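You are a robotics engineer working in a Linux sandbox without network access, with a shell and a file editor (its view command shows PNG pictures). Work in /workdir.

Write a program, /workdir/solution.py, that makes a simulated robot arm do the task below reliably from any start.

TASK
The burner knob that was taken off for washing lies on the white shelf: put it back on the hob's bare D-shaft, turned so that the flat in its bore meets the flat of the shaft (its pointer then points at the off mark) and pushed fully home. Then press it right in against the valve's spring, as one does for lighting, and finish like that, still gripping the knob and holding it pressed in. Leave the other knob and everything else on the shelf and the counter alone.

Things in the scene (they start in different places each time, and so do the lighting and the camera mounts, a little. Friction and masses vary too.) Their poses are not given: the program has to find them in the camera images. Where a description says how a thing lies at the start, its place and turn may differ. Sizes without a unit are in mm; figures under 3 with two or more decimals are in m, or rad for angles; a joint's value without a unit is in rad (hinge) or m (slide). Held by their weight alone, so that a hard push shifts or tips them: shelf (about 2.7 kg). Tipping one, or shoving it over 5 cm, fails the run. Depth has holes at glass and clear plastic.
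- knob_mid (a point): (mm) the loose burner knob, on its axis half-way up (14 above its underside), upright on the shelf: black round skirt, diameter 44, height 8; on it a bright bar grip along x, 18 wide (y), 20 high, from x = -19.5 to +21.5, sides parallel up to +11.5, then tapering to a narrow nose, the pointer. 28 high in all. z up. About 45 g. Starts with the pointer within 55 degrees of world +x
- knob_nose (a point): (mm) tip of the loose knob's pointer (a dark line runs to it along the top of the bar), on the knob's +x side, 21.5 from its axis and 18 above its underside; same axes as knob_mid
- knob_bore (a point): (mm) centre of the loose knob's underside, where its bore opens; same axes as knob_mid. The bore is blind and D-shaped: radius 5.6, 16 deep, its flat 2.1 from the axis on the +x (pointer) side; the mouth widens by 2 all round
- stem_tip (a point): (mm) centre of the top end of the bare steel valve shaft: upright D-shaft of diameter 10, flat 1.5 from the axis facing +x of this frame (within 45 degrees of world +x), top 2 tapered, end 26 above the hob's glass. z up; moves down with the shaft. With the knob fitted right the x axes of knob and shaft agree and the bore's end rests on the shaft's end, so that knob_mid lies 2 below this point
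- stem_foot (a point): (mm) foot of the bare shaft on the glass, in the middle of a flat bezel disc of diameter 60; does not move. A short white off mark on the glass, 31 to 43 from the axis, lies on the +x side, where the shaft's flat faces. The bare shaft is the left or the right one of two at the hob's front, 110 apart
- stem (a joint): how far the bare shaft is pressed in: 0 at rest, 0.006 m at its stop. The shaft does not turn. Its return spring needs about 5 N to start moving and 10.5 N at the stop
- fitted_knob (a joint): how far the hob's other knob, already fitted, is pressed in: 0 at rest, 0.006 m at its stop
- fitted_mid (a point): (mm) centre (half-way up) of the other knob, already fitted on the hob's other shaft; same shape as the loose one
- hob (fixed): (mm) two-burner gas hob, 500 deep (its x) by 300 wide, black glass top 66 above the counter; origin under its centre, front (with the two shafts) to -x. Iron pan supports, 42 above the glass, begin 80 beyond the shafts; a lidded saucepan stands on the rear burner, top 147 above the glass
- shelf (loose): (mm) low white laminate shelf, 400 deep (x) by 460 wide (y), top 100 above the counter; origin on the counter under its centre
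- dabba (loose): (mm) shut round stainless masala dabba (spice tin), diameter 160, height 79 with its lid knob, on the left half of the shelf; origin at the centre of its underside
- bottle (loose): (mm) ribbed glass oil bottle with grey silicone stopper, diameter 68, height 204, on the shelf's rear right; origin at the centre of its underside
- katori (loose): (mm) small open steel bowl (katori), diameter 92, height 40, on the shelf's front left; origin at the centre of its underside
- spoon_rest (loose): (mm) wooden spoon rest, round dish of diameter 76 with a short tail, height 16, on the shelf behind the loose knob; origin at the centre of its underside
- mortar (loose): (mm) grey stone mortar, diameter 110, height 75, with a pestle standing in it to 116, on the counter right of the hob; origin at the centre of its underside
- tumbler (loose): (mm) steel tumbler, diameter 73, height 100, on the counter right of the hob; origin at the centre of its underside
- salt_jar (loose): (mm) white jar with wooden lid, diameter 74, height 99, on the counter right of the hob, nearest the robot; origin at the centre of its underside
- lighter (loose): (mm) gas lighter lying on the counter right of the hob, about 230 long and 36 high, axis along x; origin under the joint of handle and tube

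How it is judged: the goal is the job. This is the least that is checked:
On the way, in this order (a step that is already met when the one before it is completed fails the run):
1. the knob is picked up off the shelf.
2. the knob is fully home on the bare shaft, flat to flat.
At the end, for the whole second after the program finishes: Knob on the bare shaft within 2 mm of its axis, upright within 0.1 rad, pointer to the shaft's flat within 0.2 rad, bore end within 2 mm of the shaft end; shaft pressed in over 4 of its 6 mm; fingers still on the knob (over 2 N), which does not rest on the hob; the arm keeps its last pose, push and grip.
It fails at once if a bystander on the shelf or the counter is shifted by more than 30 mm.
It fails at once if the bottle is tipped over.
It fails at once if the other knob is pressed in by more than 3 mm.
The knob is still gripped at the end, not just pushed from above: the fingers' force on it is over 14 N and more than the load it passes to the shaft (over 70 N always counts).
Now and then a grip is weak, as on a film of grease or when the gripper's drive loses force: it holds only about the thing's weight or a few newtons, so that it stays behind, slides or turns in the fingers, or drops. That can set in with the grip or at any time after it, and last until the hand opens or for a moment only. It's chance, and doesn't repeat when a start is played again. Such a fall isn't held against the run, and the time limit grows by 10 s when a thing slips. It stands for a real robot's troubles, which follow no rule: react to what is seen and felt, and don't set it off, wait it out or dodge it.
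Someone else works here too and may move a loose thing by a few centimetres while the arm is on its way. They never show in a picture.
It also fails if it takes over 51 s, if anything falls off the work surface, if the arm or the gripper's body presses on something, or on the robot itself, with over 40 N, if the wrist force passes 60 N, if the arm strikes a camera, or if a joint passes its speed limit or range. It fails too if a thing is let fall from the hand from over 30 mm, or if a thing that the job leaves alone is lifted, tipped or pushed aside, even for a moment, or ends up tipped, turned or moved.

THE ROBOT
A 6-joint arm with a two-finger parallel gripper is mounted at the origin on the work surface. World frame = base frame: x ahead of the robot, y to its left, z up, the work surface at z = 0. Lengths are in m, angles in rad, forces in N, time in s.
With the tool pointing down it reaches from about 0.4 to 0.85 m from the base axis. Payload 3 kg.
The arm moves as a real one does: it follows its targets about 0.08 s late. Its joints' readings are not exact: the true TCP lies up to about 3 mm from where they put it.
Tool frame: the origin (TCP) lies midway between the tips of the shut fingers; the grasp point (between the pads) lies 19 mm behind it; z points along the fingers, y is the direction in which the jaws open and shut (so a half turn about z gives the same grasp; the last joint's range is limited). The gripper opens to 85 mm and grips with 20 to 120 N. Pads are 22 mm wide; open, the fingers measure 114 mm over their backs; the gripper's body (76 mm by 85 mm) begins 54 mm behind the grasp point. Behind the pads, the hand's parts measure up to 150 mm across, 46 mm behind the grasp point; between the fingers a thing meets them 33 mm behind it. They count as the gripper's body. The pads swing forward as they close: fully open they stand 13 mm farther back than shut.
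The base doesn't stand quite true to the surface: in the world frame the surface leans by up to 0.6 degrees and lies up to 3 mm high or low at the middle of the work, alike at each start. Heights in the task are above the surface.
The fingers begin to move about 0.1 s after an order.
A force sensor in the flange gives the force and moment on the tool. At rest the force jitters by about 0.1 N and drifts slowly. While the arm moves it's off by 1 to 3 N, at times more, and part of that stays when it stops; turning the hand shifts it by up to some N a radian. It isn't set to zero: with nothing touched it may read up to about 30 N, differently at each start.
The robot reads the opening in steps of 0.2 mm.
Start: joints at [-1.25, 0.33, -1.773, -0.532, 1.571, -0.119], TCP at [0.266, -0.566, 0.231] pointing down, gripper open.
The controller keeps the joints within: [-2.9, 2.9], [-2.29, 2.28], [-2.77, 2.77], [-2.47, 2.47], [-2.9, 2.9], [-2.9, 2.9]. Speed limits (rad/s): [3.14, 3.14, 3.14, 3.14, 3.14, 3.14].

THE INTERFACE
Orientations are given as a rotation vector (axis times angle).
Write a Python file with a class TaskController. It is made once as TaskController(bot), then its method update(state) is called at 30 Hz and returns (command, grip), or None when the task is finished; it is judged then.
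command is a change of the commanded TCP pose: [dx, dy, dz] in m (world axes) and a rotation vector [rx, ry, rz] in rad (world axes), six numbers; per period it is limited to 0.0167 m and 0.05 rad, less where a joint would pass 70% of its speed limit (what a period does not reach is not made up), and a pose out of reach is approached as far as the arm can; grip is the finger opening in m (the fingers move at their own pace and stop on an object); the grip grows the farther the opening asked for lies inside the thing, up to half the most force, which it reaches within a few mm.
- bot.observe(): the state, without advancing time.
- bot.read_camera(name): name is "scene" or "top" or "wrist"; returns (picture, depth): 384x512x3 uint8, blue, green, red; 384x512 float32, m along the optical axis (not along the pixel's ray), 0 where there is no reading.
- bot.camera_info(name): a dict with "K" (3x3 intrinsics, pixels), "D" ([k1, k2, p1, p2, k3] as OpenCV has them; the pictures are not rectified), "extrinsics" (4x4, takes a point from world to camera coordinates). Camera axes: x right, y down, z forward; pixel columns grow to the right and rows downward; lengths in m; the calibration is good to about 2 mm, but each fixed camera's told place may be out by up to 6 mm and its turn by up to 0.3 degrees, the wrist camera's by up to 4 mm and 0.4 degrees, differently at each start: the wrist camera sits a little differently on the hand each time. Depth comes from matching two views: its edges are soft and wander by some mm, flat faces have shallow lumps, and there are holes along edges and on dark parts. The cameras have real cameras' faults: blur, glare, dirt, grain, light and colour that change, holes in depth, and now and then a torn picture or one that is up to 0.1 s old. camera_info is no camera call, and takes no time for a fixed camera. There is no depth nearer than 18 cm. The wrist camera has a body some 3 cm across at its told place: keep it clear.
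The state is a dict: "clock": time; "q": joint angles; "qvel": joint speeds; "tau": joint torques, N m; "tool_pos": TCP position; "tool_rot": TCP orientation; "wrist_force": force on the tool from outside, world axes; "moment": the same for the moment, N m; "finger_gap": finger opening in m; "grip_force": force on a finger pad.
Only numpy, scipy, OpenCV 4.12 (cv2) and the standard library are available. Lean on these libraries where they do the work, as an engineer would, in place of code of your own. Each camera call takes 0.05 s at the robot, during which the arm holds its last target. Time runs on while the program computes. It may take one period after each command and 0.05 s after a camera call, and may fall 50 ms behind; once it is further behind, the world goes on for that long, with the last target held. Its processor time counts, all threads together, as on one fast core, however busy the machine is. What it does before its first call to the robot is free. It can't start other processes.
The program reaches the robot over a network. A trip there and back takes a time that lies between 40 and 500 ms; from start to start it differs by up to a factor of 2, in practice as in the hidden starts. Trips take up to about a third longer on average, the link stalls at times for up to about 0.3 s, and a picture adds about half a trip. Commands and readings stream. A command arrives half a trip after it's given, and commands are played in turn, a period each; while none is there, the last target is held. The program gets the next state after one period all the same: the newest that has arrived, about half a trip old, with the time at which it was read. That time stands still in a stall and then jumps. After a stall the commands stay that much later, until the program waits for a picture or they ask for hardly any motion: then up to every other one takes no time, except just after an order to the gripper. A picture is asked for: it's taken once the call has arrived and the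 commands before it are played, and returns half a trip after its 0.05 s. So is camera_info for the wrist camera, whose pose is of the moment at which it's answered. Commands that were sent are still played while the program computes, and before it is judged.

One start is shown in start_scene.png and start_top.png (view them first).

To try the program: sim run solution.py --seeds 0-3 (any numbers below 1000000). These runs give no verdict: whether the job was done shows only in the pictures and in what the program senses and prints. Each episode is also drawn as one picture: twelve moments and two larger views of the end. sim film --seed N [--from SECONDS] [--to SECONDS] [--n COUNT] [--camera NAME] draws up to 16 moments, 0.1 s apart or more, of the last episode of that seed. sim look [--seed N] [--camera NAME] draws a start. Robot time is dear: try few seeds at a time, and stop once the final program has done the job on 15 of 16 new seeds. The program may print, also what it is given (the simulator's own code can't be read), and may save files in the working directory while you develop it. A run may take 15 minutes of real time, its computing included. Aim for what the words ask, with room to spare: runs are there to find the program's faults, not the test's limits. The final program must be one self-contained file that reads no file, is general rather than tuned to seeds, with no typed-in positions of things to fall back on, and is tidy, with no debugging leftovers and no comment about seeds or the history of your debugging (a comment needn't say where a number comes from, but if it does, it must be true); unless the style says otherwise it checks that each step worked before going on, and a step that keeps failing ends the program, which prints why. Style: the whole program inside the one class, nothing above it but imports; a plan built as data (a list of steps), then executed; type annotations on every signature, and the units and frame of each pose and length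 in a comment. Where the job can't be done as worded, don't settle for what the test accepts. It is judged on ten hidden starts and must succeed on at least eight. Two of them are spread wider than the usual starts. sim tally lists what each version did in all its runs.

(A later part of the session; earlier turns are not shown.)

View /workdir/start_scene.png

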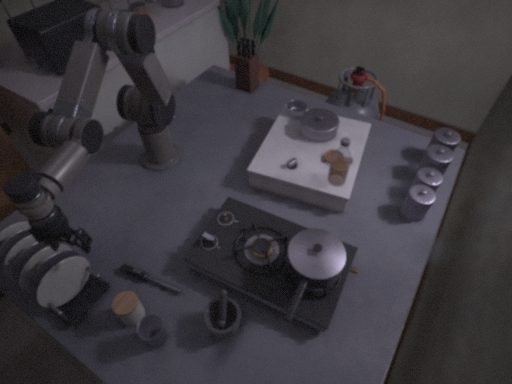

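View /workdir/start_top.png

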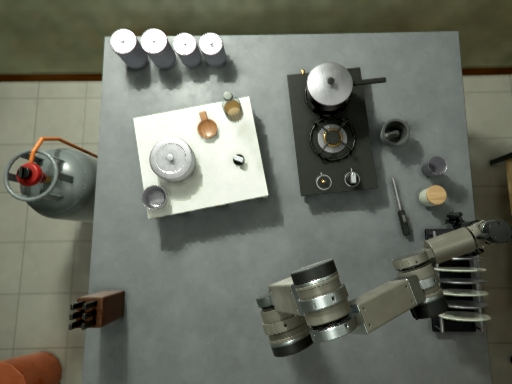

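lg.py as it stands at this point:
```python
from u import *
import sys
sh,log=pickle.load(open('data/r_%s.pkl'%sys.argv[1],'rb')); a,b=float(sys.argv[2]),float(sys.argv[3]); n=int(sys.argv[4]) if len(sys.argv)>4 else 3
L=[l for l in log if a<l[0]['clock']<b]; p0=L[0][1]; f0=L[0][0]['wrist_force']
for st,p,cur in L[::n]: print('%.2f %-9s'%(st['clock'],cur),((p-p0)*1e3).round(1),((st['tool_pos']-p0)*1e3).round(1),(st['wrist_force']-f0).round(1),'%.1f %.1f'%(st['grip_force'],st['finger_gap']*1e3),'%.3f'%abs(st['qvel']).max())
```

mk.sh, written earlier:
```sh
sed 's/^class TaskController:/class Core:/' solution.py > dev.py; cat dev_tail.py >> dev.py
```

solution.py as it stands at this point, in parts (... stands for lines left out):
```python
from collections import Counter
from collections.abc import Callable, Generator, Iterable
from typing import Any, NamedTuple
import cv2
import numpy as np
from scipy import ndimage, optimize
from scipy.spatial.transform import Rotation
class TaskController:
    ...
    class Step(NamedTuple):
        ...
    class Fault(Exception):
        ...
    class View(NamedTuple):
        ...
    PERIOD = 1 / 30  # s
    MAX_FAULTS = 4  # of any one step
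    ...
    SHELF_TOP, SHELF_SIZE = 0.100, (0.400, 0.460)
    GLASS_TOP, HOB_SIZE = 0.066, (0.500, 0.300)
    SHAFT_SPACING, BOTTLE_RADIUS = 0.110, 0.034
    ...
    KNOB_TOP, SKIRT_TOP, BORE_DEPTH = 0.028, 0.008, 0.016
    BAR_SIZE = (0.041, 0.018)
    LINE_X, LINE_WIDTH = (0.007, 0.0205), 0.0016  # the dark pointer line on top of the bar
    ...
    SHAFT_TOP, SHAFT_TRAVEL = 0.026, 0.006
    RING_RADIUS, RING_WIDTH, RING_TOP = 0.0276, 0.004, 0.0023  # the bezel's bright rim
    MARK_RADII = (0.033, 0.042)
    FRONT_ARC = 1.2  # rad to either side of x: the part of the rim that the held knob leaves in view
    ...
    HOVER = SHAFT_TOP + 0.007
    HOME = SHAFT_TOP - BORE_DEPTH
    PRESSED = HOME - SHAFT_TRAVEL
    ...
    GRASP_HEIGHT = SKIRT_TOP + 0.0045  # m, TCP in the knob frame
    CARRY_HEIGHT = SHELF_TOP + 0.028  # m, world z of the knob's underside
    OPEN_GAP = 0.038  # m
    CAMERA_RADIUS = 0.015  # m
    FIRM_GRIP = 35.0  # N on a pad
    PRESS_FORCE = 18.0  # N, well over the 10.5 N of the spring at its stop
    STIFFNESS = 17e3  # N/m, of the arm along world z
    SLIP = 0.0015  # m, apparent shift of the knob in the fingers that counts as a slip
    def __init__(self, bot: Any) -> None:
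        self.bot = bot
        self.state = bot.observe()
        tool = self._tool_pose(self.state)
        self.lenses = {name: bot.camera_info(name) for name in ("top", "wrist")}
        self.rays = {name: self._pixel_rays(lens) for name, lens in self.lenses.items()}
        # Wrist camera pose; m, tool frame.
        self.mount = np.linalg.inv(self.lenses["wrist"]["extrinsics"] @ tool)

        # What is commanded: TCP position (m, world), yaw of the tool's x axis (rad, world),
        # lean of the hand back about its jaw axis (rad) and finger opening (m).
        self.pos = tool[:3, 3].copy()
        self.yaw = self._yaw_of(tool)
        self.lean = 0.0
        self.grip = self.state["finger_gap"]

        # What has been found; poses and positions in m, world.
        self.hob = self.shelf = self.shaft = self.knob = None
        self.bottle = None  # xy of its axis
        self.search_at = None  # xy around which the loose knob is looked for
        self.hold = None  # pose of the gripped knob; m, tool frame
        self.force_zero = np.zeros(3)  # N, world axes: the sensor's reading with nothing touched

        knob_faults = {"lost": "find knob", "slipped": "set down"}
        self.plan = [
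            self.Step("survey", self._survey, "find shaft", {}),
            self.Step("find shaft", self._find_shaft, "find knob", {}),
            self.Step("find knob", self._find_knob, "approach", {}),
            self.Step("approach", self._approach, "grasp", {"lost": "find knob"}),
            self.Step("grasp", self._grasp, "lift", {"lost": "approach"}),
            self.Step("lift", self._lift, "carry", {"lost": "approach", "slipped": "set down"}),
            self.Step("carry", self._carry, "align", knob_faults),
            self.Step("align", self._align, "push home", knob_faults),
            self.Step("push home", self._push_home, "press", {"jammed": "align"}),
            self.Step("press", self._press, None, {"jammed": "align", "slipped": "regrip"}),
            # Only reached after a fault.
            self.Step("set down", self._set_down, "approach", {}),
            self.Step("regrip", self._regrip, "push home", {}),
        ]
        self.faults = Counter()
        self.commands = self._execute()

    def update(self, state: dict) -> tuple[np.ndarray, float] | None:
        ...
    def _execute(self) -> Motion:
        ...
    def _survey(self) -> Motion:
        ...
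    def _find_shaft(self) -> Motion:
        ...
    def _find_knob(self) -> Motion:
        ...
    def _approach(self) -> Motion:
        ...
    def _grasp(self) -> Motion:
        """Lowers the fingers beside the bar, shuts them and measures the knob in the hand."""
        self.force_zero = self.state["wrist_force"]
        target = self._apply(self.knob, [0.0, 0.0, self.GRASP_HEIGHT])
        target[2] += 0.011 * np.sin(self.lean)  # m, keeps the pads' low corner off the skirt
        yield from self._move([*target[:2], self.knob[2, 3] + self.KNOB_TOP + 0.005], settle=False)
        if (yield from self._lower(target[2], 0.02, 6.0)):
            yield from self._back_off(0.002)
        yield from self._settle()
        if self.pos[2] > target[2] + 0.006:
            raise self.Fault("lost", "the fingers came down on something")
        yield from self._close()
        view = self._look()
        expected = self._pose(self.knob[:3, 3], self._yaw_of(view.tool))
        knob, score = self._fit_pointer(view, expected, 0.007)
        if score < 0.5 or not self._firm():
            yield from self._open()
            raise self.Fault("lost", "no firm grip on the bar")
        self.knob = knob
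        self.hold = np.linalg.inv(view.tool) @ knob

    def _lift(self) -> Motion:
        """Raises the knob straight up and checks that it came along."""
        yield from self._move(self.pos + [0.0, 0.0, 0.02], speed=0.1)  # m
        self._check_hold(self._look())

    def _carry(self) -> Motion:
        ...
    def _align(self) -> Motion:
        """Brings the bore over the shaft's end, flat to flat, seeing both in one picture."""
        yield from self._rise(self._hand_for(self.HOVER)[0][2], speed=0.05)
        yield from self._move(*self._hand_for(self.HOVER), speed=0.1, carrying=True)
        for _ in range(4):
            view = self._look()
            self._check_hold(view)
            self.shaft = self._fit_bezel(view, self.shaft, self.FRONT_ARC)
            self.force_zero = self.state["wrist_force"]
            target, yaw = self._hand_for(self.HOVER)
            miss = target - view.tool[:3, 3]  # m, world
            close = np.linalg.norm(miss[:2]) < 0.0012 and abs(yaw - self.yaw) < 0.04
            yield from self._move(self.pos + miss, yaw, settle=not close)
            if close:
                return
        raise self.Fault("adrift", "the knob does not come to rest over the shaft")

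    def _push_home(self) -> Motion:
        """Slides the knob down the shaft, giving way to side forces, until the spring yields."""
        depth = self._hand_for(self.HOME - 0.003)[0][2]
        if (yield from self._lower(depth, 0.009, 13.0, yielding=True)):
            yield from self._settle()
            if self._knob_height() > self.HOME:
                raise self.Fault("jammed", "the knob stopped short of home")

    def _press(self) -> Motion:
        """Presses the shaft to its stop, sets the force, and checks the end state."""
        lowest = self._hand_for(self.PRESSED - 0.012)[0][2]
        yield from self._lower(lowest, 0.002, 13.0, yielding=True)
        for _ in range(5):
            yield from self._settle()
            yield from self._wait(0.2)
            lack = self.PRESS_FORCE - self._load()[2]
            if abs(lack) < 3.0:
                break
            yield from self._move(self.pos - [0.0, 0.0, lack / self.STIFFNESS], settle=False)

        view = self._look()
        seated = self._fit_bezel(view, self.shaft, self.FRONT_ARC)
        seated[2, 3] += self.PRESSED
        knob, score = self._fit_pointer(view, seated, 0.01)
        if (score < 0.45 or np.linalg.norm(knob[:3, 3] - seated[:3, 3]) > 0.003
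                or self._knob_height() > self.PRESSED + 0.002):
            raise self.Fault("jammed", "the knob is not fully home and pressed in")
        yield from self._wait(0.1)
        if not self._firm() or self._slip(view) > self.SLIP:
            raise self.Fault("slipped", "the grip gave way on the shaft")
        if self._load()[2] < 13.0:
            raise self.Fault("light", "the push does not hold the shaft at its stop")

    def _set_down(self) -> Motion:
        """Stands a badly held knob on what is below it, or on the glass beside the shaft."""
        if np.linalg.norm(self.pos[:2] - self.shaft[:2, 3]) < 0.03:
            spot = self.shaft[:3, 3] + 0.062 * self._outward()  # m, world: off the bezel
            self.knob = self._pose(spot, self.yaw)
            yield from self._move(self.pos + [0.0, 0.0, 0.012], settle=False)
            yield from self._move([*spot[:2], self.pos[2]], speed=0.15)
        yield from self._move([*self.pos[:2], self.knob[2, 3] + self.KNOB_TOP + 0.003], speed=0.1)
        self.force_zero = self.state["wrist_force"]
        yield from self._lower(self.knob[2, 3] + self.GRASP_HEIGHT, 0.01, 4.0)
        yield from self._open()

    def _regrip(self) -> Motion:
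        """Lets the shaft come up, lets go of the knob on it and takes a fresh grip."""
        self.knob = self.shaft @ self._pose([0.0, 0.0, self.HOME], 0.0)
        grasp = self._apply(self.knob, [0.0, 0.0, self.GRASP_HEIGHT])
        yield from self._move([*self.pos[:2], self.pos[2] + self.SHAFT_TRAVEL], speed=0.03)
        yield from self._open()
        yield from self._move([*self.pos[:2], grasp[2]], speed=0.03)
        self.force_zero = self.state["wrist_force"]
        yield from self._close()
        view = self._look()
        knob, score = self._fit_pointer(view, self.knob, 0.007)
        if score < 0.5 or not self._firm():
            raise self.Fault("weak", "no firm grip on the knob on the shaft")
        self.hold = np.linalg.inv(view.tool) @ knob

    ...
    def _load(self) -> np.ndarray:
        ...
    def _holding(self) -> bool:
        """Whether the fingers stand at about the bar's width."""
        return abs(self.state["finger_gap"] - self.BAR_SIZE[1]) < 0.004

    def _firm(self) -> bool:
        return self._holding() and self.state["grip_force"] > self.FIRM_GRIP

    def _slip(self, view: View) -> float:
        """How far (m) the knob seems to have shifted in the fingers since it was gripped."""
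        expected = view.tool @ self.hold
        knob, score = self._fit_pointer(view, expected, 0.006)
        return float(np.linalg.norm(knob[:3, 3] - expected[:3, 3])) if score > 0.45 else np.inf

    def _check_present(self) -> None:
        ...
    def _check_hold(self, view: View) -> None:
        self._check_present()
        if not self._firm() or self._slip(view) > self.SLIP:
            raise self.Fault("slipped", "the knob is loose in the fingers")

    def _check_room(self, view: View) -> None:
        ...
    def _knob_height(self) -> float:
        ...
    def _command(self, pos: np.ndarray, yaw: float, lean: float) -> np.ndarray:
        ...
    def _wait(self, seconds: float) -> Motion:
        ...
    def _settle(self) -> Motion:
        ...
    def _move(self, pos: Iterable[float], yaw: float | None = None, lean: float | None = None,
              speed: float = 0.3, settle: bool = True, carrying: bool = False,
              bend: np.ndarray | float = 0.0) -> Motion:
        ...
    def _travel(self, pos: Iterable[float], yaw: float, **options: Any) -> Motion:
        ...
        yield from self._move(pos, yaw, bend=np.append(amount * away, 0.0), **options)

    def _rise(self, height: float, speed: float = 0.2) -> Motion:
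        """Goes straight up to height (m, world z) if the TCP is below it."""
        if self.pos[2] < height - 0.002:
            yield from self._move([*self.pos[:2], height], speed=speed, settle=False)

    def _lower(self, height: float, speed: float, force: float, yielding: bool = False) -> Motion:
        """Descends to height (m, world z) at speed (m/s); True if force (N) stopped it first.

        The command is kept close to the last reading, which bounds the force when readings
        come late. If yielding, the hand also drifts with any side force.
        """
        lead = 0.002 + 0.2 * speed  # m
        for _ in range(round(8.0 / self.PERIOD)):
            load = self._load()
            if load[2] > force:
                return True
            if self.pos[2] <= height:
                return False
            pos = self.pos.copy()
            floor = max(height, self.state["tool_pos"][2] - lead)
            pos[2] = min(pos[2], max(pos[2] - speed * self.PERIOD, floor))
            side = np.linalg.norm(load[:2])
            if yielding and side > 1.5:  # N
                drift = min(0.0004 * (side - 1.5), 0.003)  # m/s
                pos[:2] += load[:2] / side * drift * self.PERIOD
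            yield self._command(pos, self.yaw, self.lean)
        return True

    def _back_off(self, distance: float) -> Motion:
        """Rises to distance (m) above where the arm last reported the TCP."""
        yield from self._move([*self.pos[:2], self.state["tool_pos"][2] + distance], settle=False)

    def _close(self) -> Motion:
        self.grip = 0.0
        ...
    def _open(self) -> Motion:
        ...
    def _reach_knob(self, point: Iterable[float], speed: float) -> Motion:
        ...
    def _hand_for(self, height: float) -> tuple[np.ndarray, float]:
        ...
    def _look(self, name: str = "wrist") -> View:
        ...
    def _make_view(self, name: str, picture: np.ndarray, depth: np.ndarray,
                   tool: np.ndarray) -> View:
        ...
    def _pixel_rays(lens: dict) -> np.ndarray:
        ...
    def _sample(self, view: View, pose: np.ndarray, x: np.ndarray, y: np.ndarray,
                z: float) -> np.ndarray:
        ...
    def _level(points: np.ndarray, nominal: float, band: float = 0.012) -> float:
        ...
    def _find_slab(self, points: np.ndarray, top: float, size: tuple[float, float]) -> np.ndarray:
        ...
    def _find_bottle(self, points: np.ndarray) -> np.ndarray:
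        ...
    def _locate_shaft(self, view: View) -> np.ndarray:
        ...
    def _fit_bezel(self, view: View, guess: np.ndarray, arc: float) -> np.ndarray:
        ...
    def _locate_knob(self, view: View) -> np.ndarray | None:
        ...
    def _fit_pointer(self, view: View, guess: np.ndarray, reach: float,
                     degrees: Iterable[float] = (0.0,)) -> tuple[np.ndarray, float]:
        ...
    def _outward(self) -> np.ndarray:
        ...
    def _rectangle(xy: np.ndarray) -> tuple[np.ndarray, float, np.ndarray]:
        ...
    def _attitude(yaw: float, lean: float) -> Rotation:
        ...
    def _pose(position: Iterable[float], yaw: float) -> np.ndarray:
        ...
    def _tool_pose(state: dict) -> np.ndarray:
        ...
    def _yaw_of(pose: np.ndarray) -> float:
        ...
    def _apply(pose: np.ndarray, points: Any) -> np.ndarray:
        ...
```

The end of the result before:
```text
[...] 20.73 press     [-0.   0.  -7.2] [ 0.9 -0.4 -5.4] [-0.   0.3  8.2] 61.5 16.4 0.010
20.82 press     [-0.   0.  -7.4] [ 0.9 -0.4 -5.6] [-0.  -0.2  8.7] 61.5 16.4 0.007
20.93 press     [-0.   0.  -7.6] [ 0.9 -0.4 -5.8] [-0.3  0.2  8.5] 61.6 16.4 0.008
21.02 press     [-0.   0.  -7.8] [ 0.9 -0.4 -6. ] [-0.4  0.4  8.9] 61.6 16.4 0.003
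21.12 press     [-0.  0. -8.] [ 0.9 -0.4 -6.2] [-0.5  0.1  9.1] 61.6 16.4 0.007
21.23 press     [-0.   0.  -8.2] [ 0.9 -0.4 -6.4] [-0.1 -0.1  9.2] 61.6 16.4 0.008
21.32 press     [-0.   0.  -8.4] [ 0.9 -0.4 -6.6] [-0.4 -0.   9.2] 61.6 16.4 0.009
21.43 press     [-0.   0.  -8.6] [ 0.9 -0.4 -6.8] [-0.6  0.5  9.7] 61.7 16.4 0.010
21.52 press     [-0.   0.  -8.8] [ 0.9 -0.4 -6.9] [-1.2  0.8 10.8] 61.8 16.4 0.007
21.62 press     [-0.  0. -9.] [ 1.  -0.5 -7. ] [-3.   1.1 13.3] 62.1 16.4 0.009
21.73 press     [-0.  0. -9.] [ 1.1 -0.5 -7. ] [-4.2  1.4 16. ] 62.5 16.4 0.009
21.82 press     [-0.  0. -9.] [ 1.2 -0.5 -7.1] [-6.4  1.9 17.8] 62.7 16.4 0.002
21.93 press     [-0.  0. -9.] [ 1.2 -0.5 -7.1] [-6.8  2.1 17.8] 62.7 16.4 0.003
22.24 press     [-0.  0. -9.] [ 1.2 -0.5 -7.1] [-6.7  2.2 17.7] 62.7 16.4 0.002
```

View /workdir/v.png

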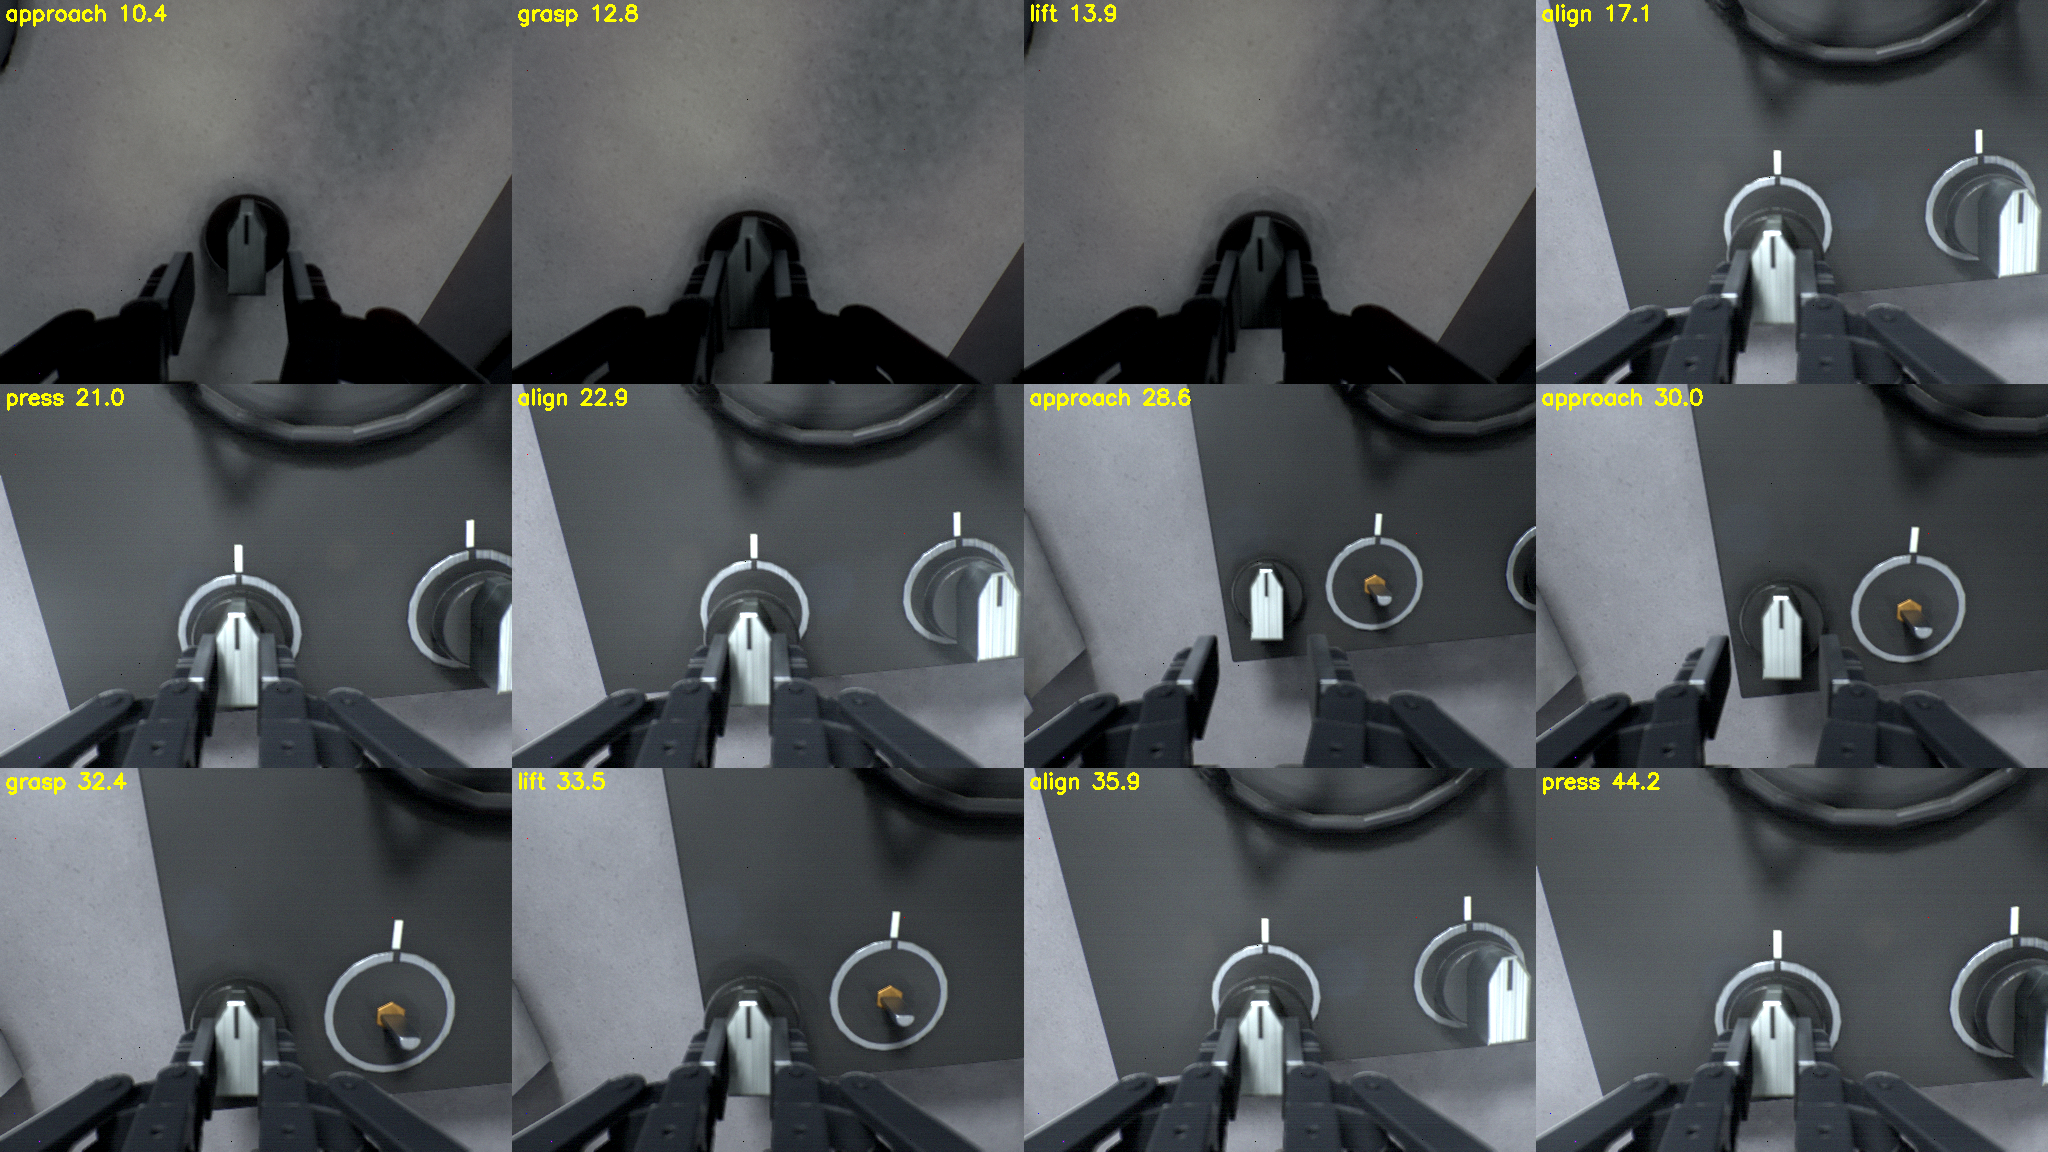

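```bash
cd /workdir; python3 lg.py 17194 38.5 45 4; python3 - <<'E'
s=open('solution.py').read()
def rep(a,b):
    global s
    assert s.count(a)==1,(s.count(a),a); s=s.replace(a,b)
a=s.index('        yield from self._rise(self._hand_for(self.HOVER)'); b=s.index("    def _push_home")
s=s[:a]+'''        yield from self._move(*self._hand_for(self.HOVER), speed=0.1, carrying=True)
        view = self._look()
        self._check_hold(view)
        self.shaft = self._fit_bezel(view, self.shaft, self.FRONT_ARC)
        self.force_zero = self.state["wrist_force"]
        target, yaw = self._hand_for(self.HOVER)
        # What is left after one small correction is taken up by the mouth of the bore.
        if np.linalg.norm(target[:2] - view.tool[:2, 3]) > 0.003 or abs(yaw - self.yaw) > 0.06:
            raise self.Fault("adrift", "the knob is not yet over the shaft")
        yield from self._move(target, yaw, settle=False)

'''+s[b:]
rep('''        if (score < 0.45 or np.linalg.norm(knob[:3, 3] - seated[:3, 3]) > 0.003
                or self._knob_height() > self.PRESSED + 0.002):
''','''        if score < 0.45 or np.linalg.norm(knob[:3, 3] - seated[:3, 3]) > 0.003:
''')
rep('''        if not self._firm() or self._slip(view) > self.SLIP:
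            raise self.Fault("slipped", "the grip gave way on the shaft")''','''        if (not self._firm() or self._slip(view) > self.SLIP
                or self._knob_height() > self.PRESSED + 0.002):
            raise self.Fault("slipped", "the knob has shifted or is loose in the fingers")''')
rep('''"press", {"jammed": "align"}),''','''"press", {"jammed": "back out"}),''')
rep('''None, {"jammed": "align", "slipped": "regrip"}),''','''None, {"jammed": "back out", "slipped": "regrip"}),''')
rep('''            self.Step("regrip",''','''            self.Step("back out", self._back_out, "align", {}),
            self.Step("regrip",''')
rep('''    def _regrip(self)''','''    def _back_out(self) -> Motion:
        """Draws the knob off the shaft, slowly, since a brisk start throws the hand sideways."""
        if (yield from self._creep(self._hand_for(self.HOVER)[0][2], 0.015, 25.0, yielding=True)):
            raise self.Fault("stuck", "the knob does not come off the shaft")

    def _regrip(self)''')
rep('''        yield from self._move(self.pos + [0.0, 0.0, 0.02], speed=0.1)  # m
''','''        if self._over_shaft():
            yield from self._back_out()
        else:
            yield from self._move(self.pos + [0.0, 0.0, 0.02], speed=0.1)  # m
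''')
rep("if np.linalg.norm(self.pos[:2] - self.shaft[:2, 3]) < 0.03:","if self._over_shaft():")
rep('''    def _slip(self''','''    def _over_shaft(self) -> bool:
        return np.linalg.norm(self.pos[:2] - self.shaft[:2, 3]) < 0.02  # m

    def _slip(self''')
a=s.index('    def _lower('); b=s.index("    def _back_off")
s=s[:a]+'''    def _creep(self, height: float, speed: float, force: float, yielding: bool = False) -> Motion:
        """Goes up or down to height (m, world z) at speed (m/s); True if stopped by force (N).

        The command is kept close to the last reading, which bounds the force when readings
        come late. If yielding, the hand also drifts with any side force.
        """
        way = np.sign(height - self.pos[2])
        lead = 0.002 + 0.2 * speed  # m
        for _ in range(round(10.0 / self.PERIOD)):
            load = self._load()
            left = way * (height - self.pos[2])  # m
            if -way * load[2] > force:
                return True
            if left < 1e-6:
                return False
            slack = lead - way * (self.pos[2] - self.state["tool_pos"][2])  # m
            step = np.array([0.0, 0.0, way * np.clip(slack, 0.0, min(speed * self.PERIOD, left))])
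            side = np.linalg.norm(load[:2])
            if yielding and side > 1.5:  # N
                drift = min(0.0004 * (side - 1.5), 0.003)  # m/s
                step[:2] = load[:2] / side * drift * self.PERIOD
            yield self._command(self.pos + step, self.yaw, self.lean)
        return True

'''+s[b:]
s=s.replace("self._lower(","self._creep(")
rep('''        yield from self._move([*self.pos[:2], self.pos[2] + self.SHAFT_TRAVEL], speed=0.03)
        yield from self._open()
''','''        yield from self._creep(self.pos[2] + self.SHAFT_TRAVEL, 0.015, 25.0, yielding=True)
        yield from self._open()
''')
open('solution.py','w').write(s)
E
sh mk.sh; sim run dev.py --seeds 4-11
```

```text
38.52 push home [0. 0. 0.] [0.2 0.1 2.7] [0. 0. 0.] 60.3 16.4 0.037
38.67 push home [-0.  -0.  -1.2] [0.2 0.1 1.4] [-0.1  0.2 -0.1] 60.3 16.4 0.037
38.79 push home [-0.  -0.  -2.4] [0.2 0.1 0.3] [-0.3 -0.3  0.4] 60.3 16.4 0.038
38.92 press     [-0.1 -0.  -3.3] [ 0.4  0.  -0.6] [-2.8 -0.6  4.9] 60.9 16.4 0.033
39.06 press     [-0.2 -0.1 -3.5] [ 0.4  0.  -1.8] [-3.6 -0.4  5.9] 61.0 16.4 0.037
39.20 press     [-0.3 -0.2 -3.7] [ 0.4  0.  -2.4] [-3.7 -0.5  6.8] 61.1 16.4 0.007
39.33 press     [-0.4 -0.2 -4. ] [ 0.4  0.  -2.6] [-2.8 -0.3  7.1] 61.1 16.4 0.009
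39.46 press     [-0.5 -0.3 -4.3] [ 0.4  0.  -2.8] [-2.4 -0.8  6.9] 61.1 16.4 0.011
39.60 press     [-0.5 -0.4 -4.5] [ 0.3  0.  -3. ] [-2.  -1.4  7.3] 61.1 16.4 0.011
39.73 press     [-0.6 -0.4 -4.8] [ 0.3  0.  -3.2] [-1.4 -0.9  7.2] 61.1 16.4 0.011
39.85 press     [-0.6 -0.5 -5.1] [ 0.3  0.  -3.4] [-1.5 -1.   7.3] 61.2 16.4 0.028
39.99 press     [-0.7 -0.6 -5.3] [ 0.3  0.  -3.6] [-1.5 -1.4  8. ] 61.2 16.4 0.010
40.13 press     [-0.7 -0.6 -5.6] [ 0.3  0.  -3.7] [-1.5 -1.1  8. ] 61.2 16.4 0.006
40.27 press     [-0.8 -0.7 -5.9] [ 0.3  0.  -3.9] [-1.3 -1.2  7.8] 61.2 16.4 0.009
40.39 press     [-0.8 -0.8 -6.1] [ 0.3  0.  -4.2] [-1.4 -1.1  8.5] 61.2 16.4 0.009
40.53 press     [-0.8 -0.9 -6.4] [ 0.3  0.  -4.4] [-1.6 -1.1  8.5] 61.3 16.4 0.009
40.67 press     [-0.9 -1.  -6.7] [ 0.3  0.  -4.7] [-1.4 -1.4  8.6] 61.3 16.4 0.010
40.79 press     [-0.9 -1.  -6.9] [ 0.3  0.  -4.9] [-1.1 -1.3  8.7] 61.3 16.4 0.009
40.92 press     [-1.  -1.1 -7.2] [ 0.3  0.  -5.1] [-1.2 -1.2  9.5] 61.3 16.4 0.019
41.06 press     [-1.  -1.2 -7.5] [ 0.3  0.  -5.4] [-0.9 -1.2  9.1] 61.4 16.4 0.006
41.19 press     [-1.  -1.3 -7.7] [ 0.3  0.  -5.6] [-0.8 -1.4  9.3] 61.4 16.4 0.010
41.33 press     [-1.  -1.4 -8. ] [ 0.3  0.  -5.8] [-1.  -1.6 10. ] 61.4 16.4 0.008
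41.47 press     [-1.1 -1.4 -8.2] [ 0.4  0.  -6. ] [-4.  -1.  14.3] 61.9 16.4 0.012
41.60 press     [-1.1 -1.4 -8.2] [ 0.5 -0.  -6.1] [-6.1 -0.3 18.1] 62.5 16.4 0.013
41.73 press     [-1.1 -1.4 -8.2] [ 0.6 -0.1 -6.1] [-8.1 -0.6 20.9] 62.9 16.4 0.005
41.87 press     [-1.1 -1.4 -8. ] [ 0.6 -0.1 -6.1] [-8.6 -0.8 21.2] 62.9 16.4 0.002
41.99 press     [-1.1 -1.4 -8. ] [ 0.6 -0.1 -6.1] [-8.7 -0.5 21.1] 62.9 16.4 0.003
42.12 press     [-1.1 -1.4 -8. ] [ 0.6 -0.1 -6.1] [-8.9 -0.7 21.3] 62.9 16.4 0.002
42.27 press     [-1.1 -1.4 -8. ] [ 0.6 -0.1 -6.1] [-8.9 -0.5 21.3] 62.9 16.4 0.004
42.39 press     [-1.1 -1.4 -7.8] [ 0.6 -0.1 -6.1] [-8.7 -0.7 21.3] 62.9 16.4 0.002
42.53 press     [-1.1 -1.4 -7.8] [ 0.6 -0.1 -6.1] [-8.6 -0.8 20.8] 62.9 16.4 0.002
42.66 press     [-1.1 -1.4 -7.8] [ 0.6 -0.1 -6.1] [-8.7 -0.5 21.1] 62.9 16.4 0.001
42.80 press     [-1.1 -1.4 -7.7] [ 0.6 -0.1 -6.1] [-8.4 -0.9 21.1] 62.9 16.4 0.003
42.92 press     [-1.1 -1.4 -7.6] [ 0.6 -0.1 -6.1] [-8.8 -1.1 21.3] 62.9 16.4 0.003
43.06 press     [-1.1 -1.4 -7.6] [ 0.6 -0.1 -6.1] [-8.9 -0.7 21. ] 62.9 16.4 0.004
43.20 press     [-1.1 -1.4 -7.6] [ 0.6 -0.1 -6.1] [-8.5 -0.6 20.9] 62.9 16.4 0.002
43.33 press     [-1.1 -1.4 -7.5] [ 0.6 -0.1 -6.1] [-8.7 -0.9 21. ] 62.9 16.4 0.003
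43.46 press     [-1.1 -1.4 -7.4] [ 0.6 -0.1 -6.1] [-9.  -0.7 21.3] 62.9 16.4 0.002
43.59 press     [-1.1 -1.4 -7.4] [ 0.6 -0.1 -6.1] [-8.8 -0.8 21.1] 62.9 16.4 0.003
43.73 press     [-1.1 -1.4 -7.4] [ 0.6 -0.1 -6.1] [-8.6 -0.5 20.9] 62.9 16.4 0.004
43.87 press     [-1.1 -1.4 -7.2] [ 0.6 -0.1 -6.1] [-8.7 -0.7 21. ] 62.9 16.4 0.003
44.32 press     [-1.1 -1.4 -7.2] [ 0.6 -0.1 -6.1] [-8.8 -1.  21.1] 62.9 16.4 0.003
seed 4: ran (24.26 s)
  peaks (forces smoothed over 0.04 s; joint_speed as a share of its limit): {'wrist_N': 20.67, 'joint_speed': 0.32}
  printed:
       align knob in shaft mm [-0.1  0.7 34.1] deg 0.0 slip 0.4 F [-5.6 -1.2 -0.5] grip 61
       press knob in shaft mm [0.6 0.1 3.7] deg 0.3 slip 0.3 F [-7.8  3.2 19.8] grip 64
    Done: the knob is home and held pressed in with 20 N.
       tag 22032 survey 0.1 | find shaft 0.4 | find knob 4.4 | approach 7.3 | grasp 10.3 | lift 12.7 | carry 13.7 | align 15.3 | push home 16.6 | press 19.5 | knob yaw 31 lean 0.00 hold [ 0.3 -0.7 13.2]
seed 5: ran (24.29 s)
  peaks (forces smoothed over 0.04 s; joint_speed as a share of its limit): {'wrist_N': 18.6, 'joint_speed': 0.24}
  printed:
       align knob in shaft mm [-0.   1.7 33.6] deg -0.3 slip 0.2 F [ 1.3  3.2 -0.9] grip 61
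       press knob in shaft mm [ 0.3 -0.1  3.8] deg 0.3 slip 0.2 F [-6.3  3.6 18.1] grip 63
    Done: the knob is home and held pressed in with 18 N.
       tag 22029 survey 0.1 | find shaft 0.3 | find knob 4.1 | approach 7.2 | grasp 9.9 | lift 12.1 | carry 12.9 | align 15.5 | push home 16.7 | press 19.6 | knob yaw 19 lean 0.00 hold [-0.1  0.4 13.2]
seed 6: ran (24.2 s)
  peaks (forces smoothed over 0.04 s; joint_speed as a share of its limit): {'wrist_N': 22.23, 'joint_speed': 0.26}
  printed:
       align knob in shaft mm [ 0.3  0.1 33.4] deg -0.3 slip 0.2 F [ 1.4  1.3 -0.4] grip 60
       press knob in shaft mm [ 0.4 -0.3  3.5] deg -0.0 slip 0.0 F [-7.6  6.4 20.6] grip 62
    Done: the knob is home and held pressed in with 21 N.
       tag 22034 survey 0.1 | find shaft 0.3 | find knob 3.7 | approach 6.7 | grasp 9.4 | lift 11.6 | carry 12.7 | align 15.3 | push home 16.4 | press 19.3 | knob yaw 3 lean 0.00 hold [-0.2  0.5 13.2]
seed 7: ran (65.72 s)
  peaks (forces smoothed over 0.04 s; joint_speed as a share of its limit): {'wrist_N': 23.88, 'joint_speed': 0.45}
  printed:
       align knob in shaft mm [ 1.  -1.  34.3] deg 0.6 slip 0.0 F [-1.5 -0.2 -0.5] grip 60
       press knob in shaft mm [-0.3 -0.6  5.8] deg -0.1 slip 1.0 F [-7.1  2.4 18.1] grip 67
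    20.4 s: 'press': the knob has shifted or is loose in the fingers; next 'regrip'.
    22.2 s: 'regrip': no firm grip on the knob on the shaft; next 'regrip'.
       press knob in shaft mm [0.4 0.2 4.7] deg 0.3 slip 0.0 F [-2.  -1.2  9.4] grip 62
    44.5 s: 'press': the push does not hold the shaft at its stop; next 'press'.
       press knob in shaft mm [0.6 0.1 3.3] deg 0.4 slip 0.0 F [-8.8 -0.  22.4] grip 63
    Done: the knob is home and held pressed in with 22 N.
       tag 22030 survey 0.1 | find shaft 0.3 | find knob 4.2 | approach 6.6 | grasp 9.4 | lift 11.9 | carry 12.9 | align 14.2 | push home 15.4 | press 18.4 | regrip 20.4 | regrip 22.2 | push home 24.4 | press 24.6 | press 44.5 | knob yaw 17 lean 0.00 hold [ 0.5 -1.8 13.4]
seed 8: ran (24.73 s, 0.05 s of it while the program computed)
  peaks (forces smoothed over 0.04 s; joint_speed as a share of its limit): {'wrist_N': 17.99, 'joint_speed': 0.32}
  printed:
    0.3 s: 'survey': no face of 0.5 by 0.3 m at a height of 0.066 m; next 'survey'.
       align knob in shaft mm [-0.1 -0.8 34.2] deg -0.3 slip 0.2 F [-4.1 -9.2 -0.9] grip 60
       press knob in shaft mm [ 0.3 -0.2  3.8] deg 0.0 slip 0.2 F [-6.4  2.6 18.1] grip 62
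    Done: the knob is home and held pressed in with 18 N.
       tag 23969 survey 0.1 | survey 0.3 | find shaft 0.5 | find knob 4.4 | approach 7.1 | grasp 10.2 | lift 12.3 | carry 13.2 | align 16.3 | push home 17.4 | press 20.4 | knob yaw 68 lean 0.00 hold [ 0.2 -2.1 13.2]
seed 9: ran (24.97 s)
  peaks (forces smoothed over 0.04 s; joint_speed as a share of its limit): {'wrist_N': 18.65, 'joint_speed': 0.27}
  printed:
       align knob in shaft mm [-0.8 -1.3 33.5] deg -0.3 slip 0.2 F [-1.6  0.1 -0.7] grip 60
       press knob in shaft mm [-0.  -0.3  3.5] deg 0.4 slip 0.0 F [-7.   0.8 18. ] grip 62
    Done: the knob is home and held pressed in with 18 N.
       tag 24022 survey 0.1 | find shaft 0.4 | find knob 3.9 | approach 6.9 | grasp 9.8 | lift 12.0 | carry 13.1 | align 16.0 | push home 17.2 | press 20.1 | knob yaw 13 lean 0.00 hold [-0.2  0.9 13.2]
seed 10: ran (24.93 s)
  peaks (forces smoothed over 0.04 s; joint_speed as a share of its limit): {'wrist_N': 20.7, 'joint_speed': 0.52}
  printed:
       align knob in shaft mm [ 2.1 -0.4 34.6] deg 0.6 slip 0.6 F [ 2.2 -3.5  0.3] grip 60
       press knob in shaft mm [ 0.2 -0.6  3.7] deg -0.0 slip 0.6 F [-8.2  1.9 19.1] grip 63
    Done: the knob is home and held pressed in with 19 N.
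       tag 24137 survey 0.1 | find shaft 0.4 | find knob 4.0 | approach 7.2 | grasp 10.4 | lift 12.9 | carry 13.9 | align 16.0 | push home 17.3 | press 20.2 | knob yaw -65 lean 0.00 hold [-0.5 -3.3 13.2]
seed 11: ran (25.06 s)
  peaks (forces smoothed over 0.04 s; joint_speed as a share of its limit): {'wrist_N': 19.03, 'joint_speed': 0.39}
  printed:
       align knob in shaft mm [ 0.9 -1.5 33.9] deg -0.6 slip 0.4 F [-0.6 -5.4 -1. ] grip 61
       press knob in shaft mm [0.3 0.3 4. ] deg 0.3 slip 0.4 F [-6.4  3.2 18.5] grip 63
    Done: the knob is home and held pressed in with 19 N.
       tag 25530 survey 0.1 | find shaft 0.3 | find knob 3.8 | approach 7.0 | grasp 10.3 | lift 12.4 | carry 13.3 | align 16.4 | push home 17.6 | press 20.5 | knob yaw 69 lean 0.00 hold [ 0.2  0.3 13.2]
seed 4 drawn, picture: /workdir/pics/film_44_4.png
seed 5 drawn, picture: /workdir/pics/film_44_5.png
seed 6 drawn, picture: /workdir/pics/film_44_6.png
seed 7 drawn, picture: /workdir/pics/film_44_7.png
seed 8 drawn, picture: /workdir/pics/film_44_8.png
seed 9 drawn, picture: /workdir/pics/film_44_9.png
seed 10 drawn, picture: /workdir/pics/film_44_10.png
seed 11 drawn, picture: /workdir/pics/film_44_11.png
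8 run
```

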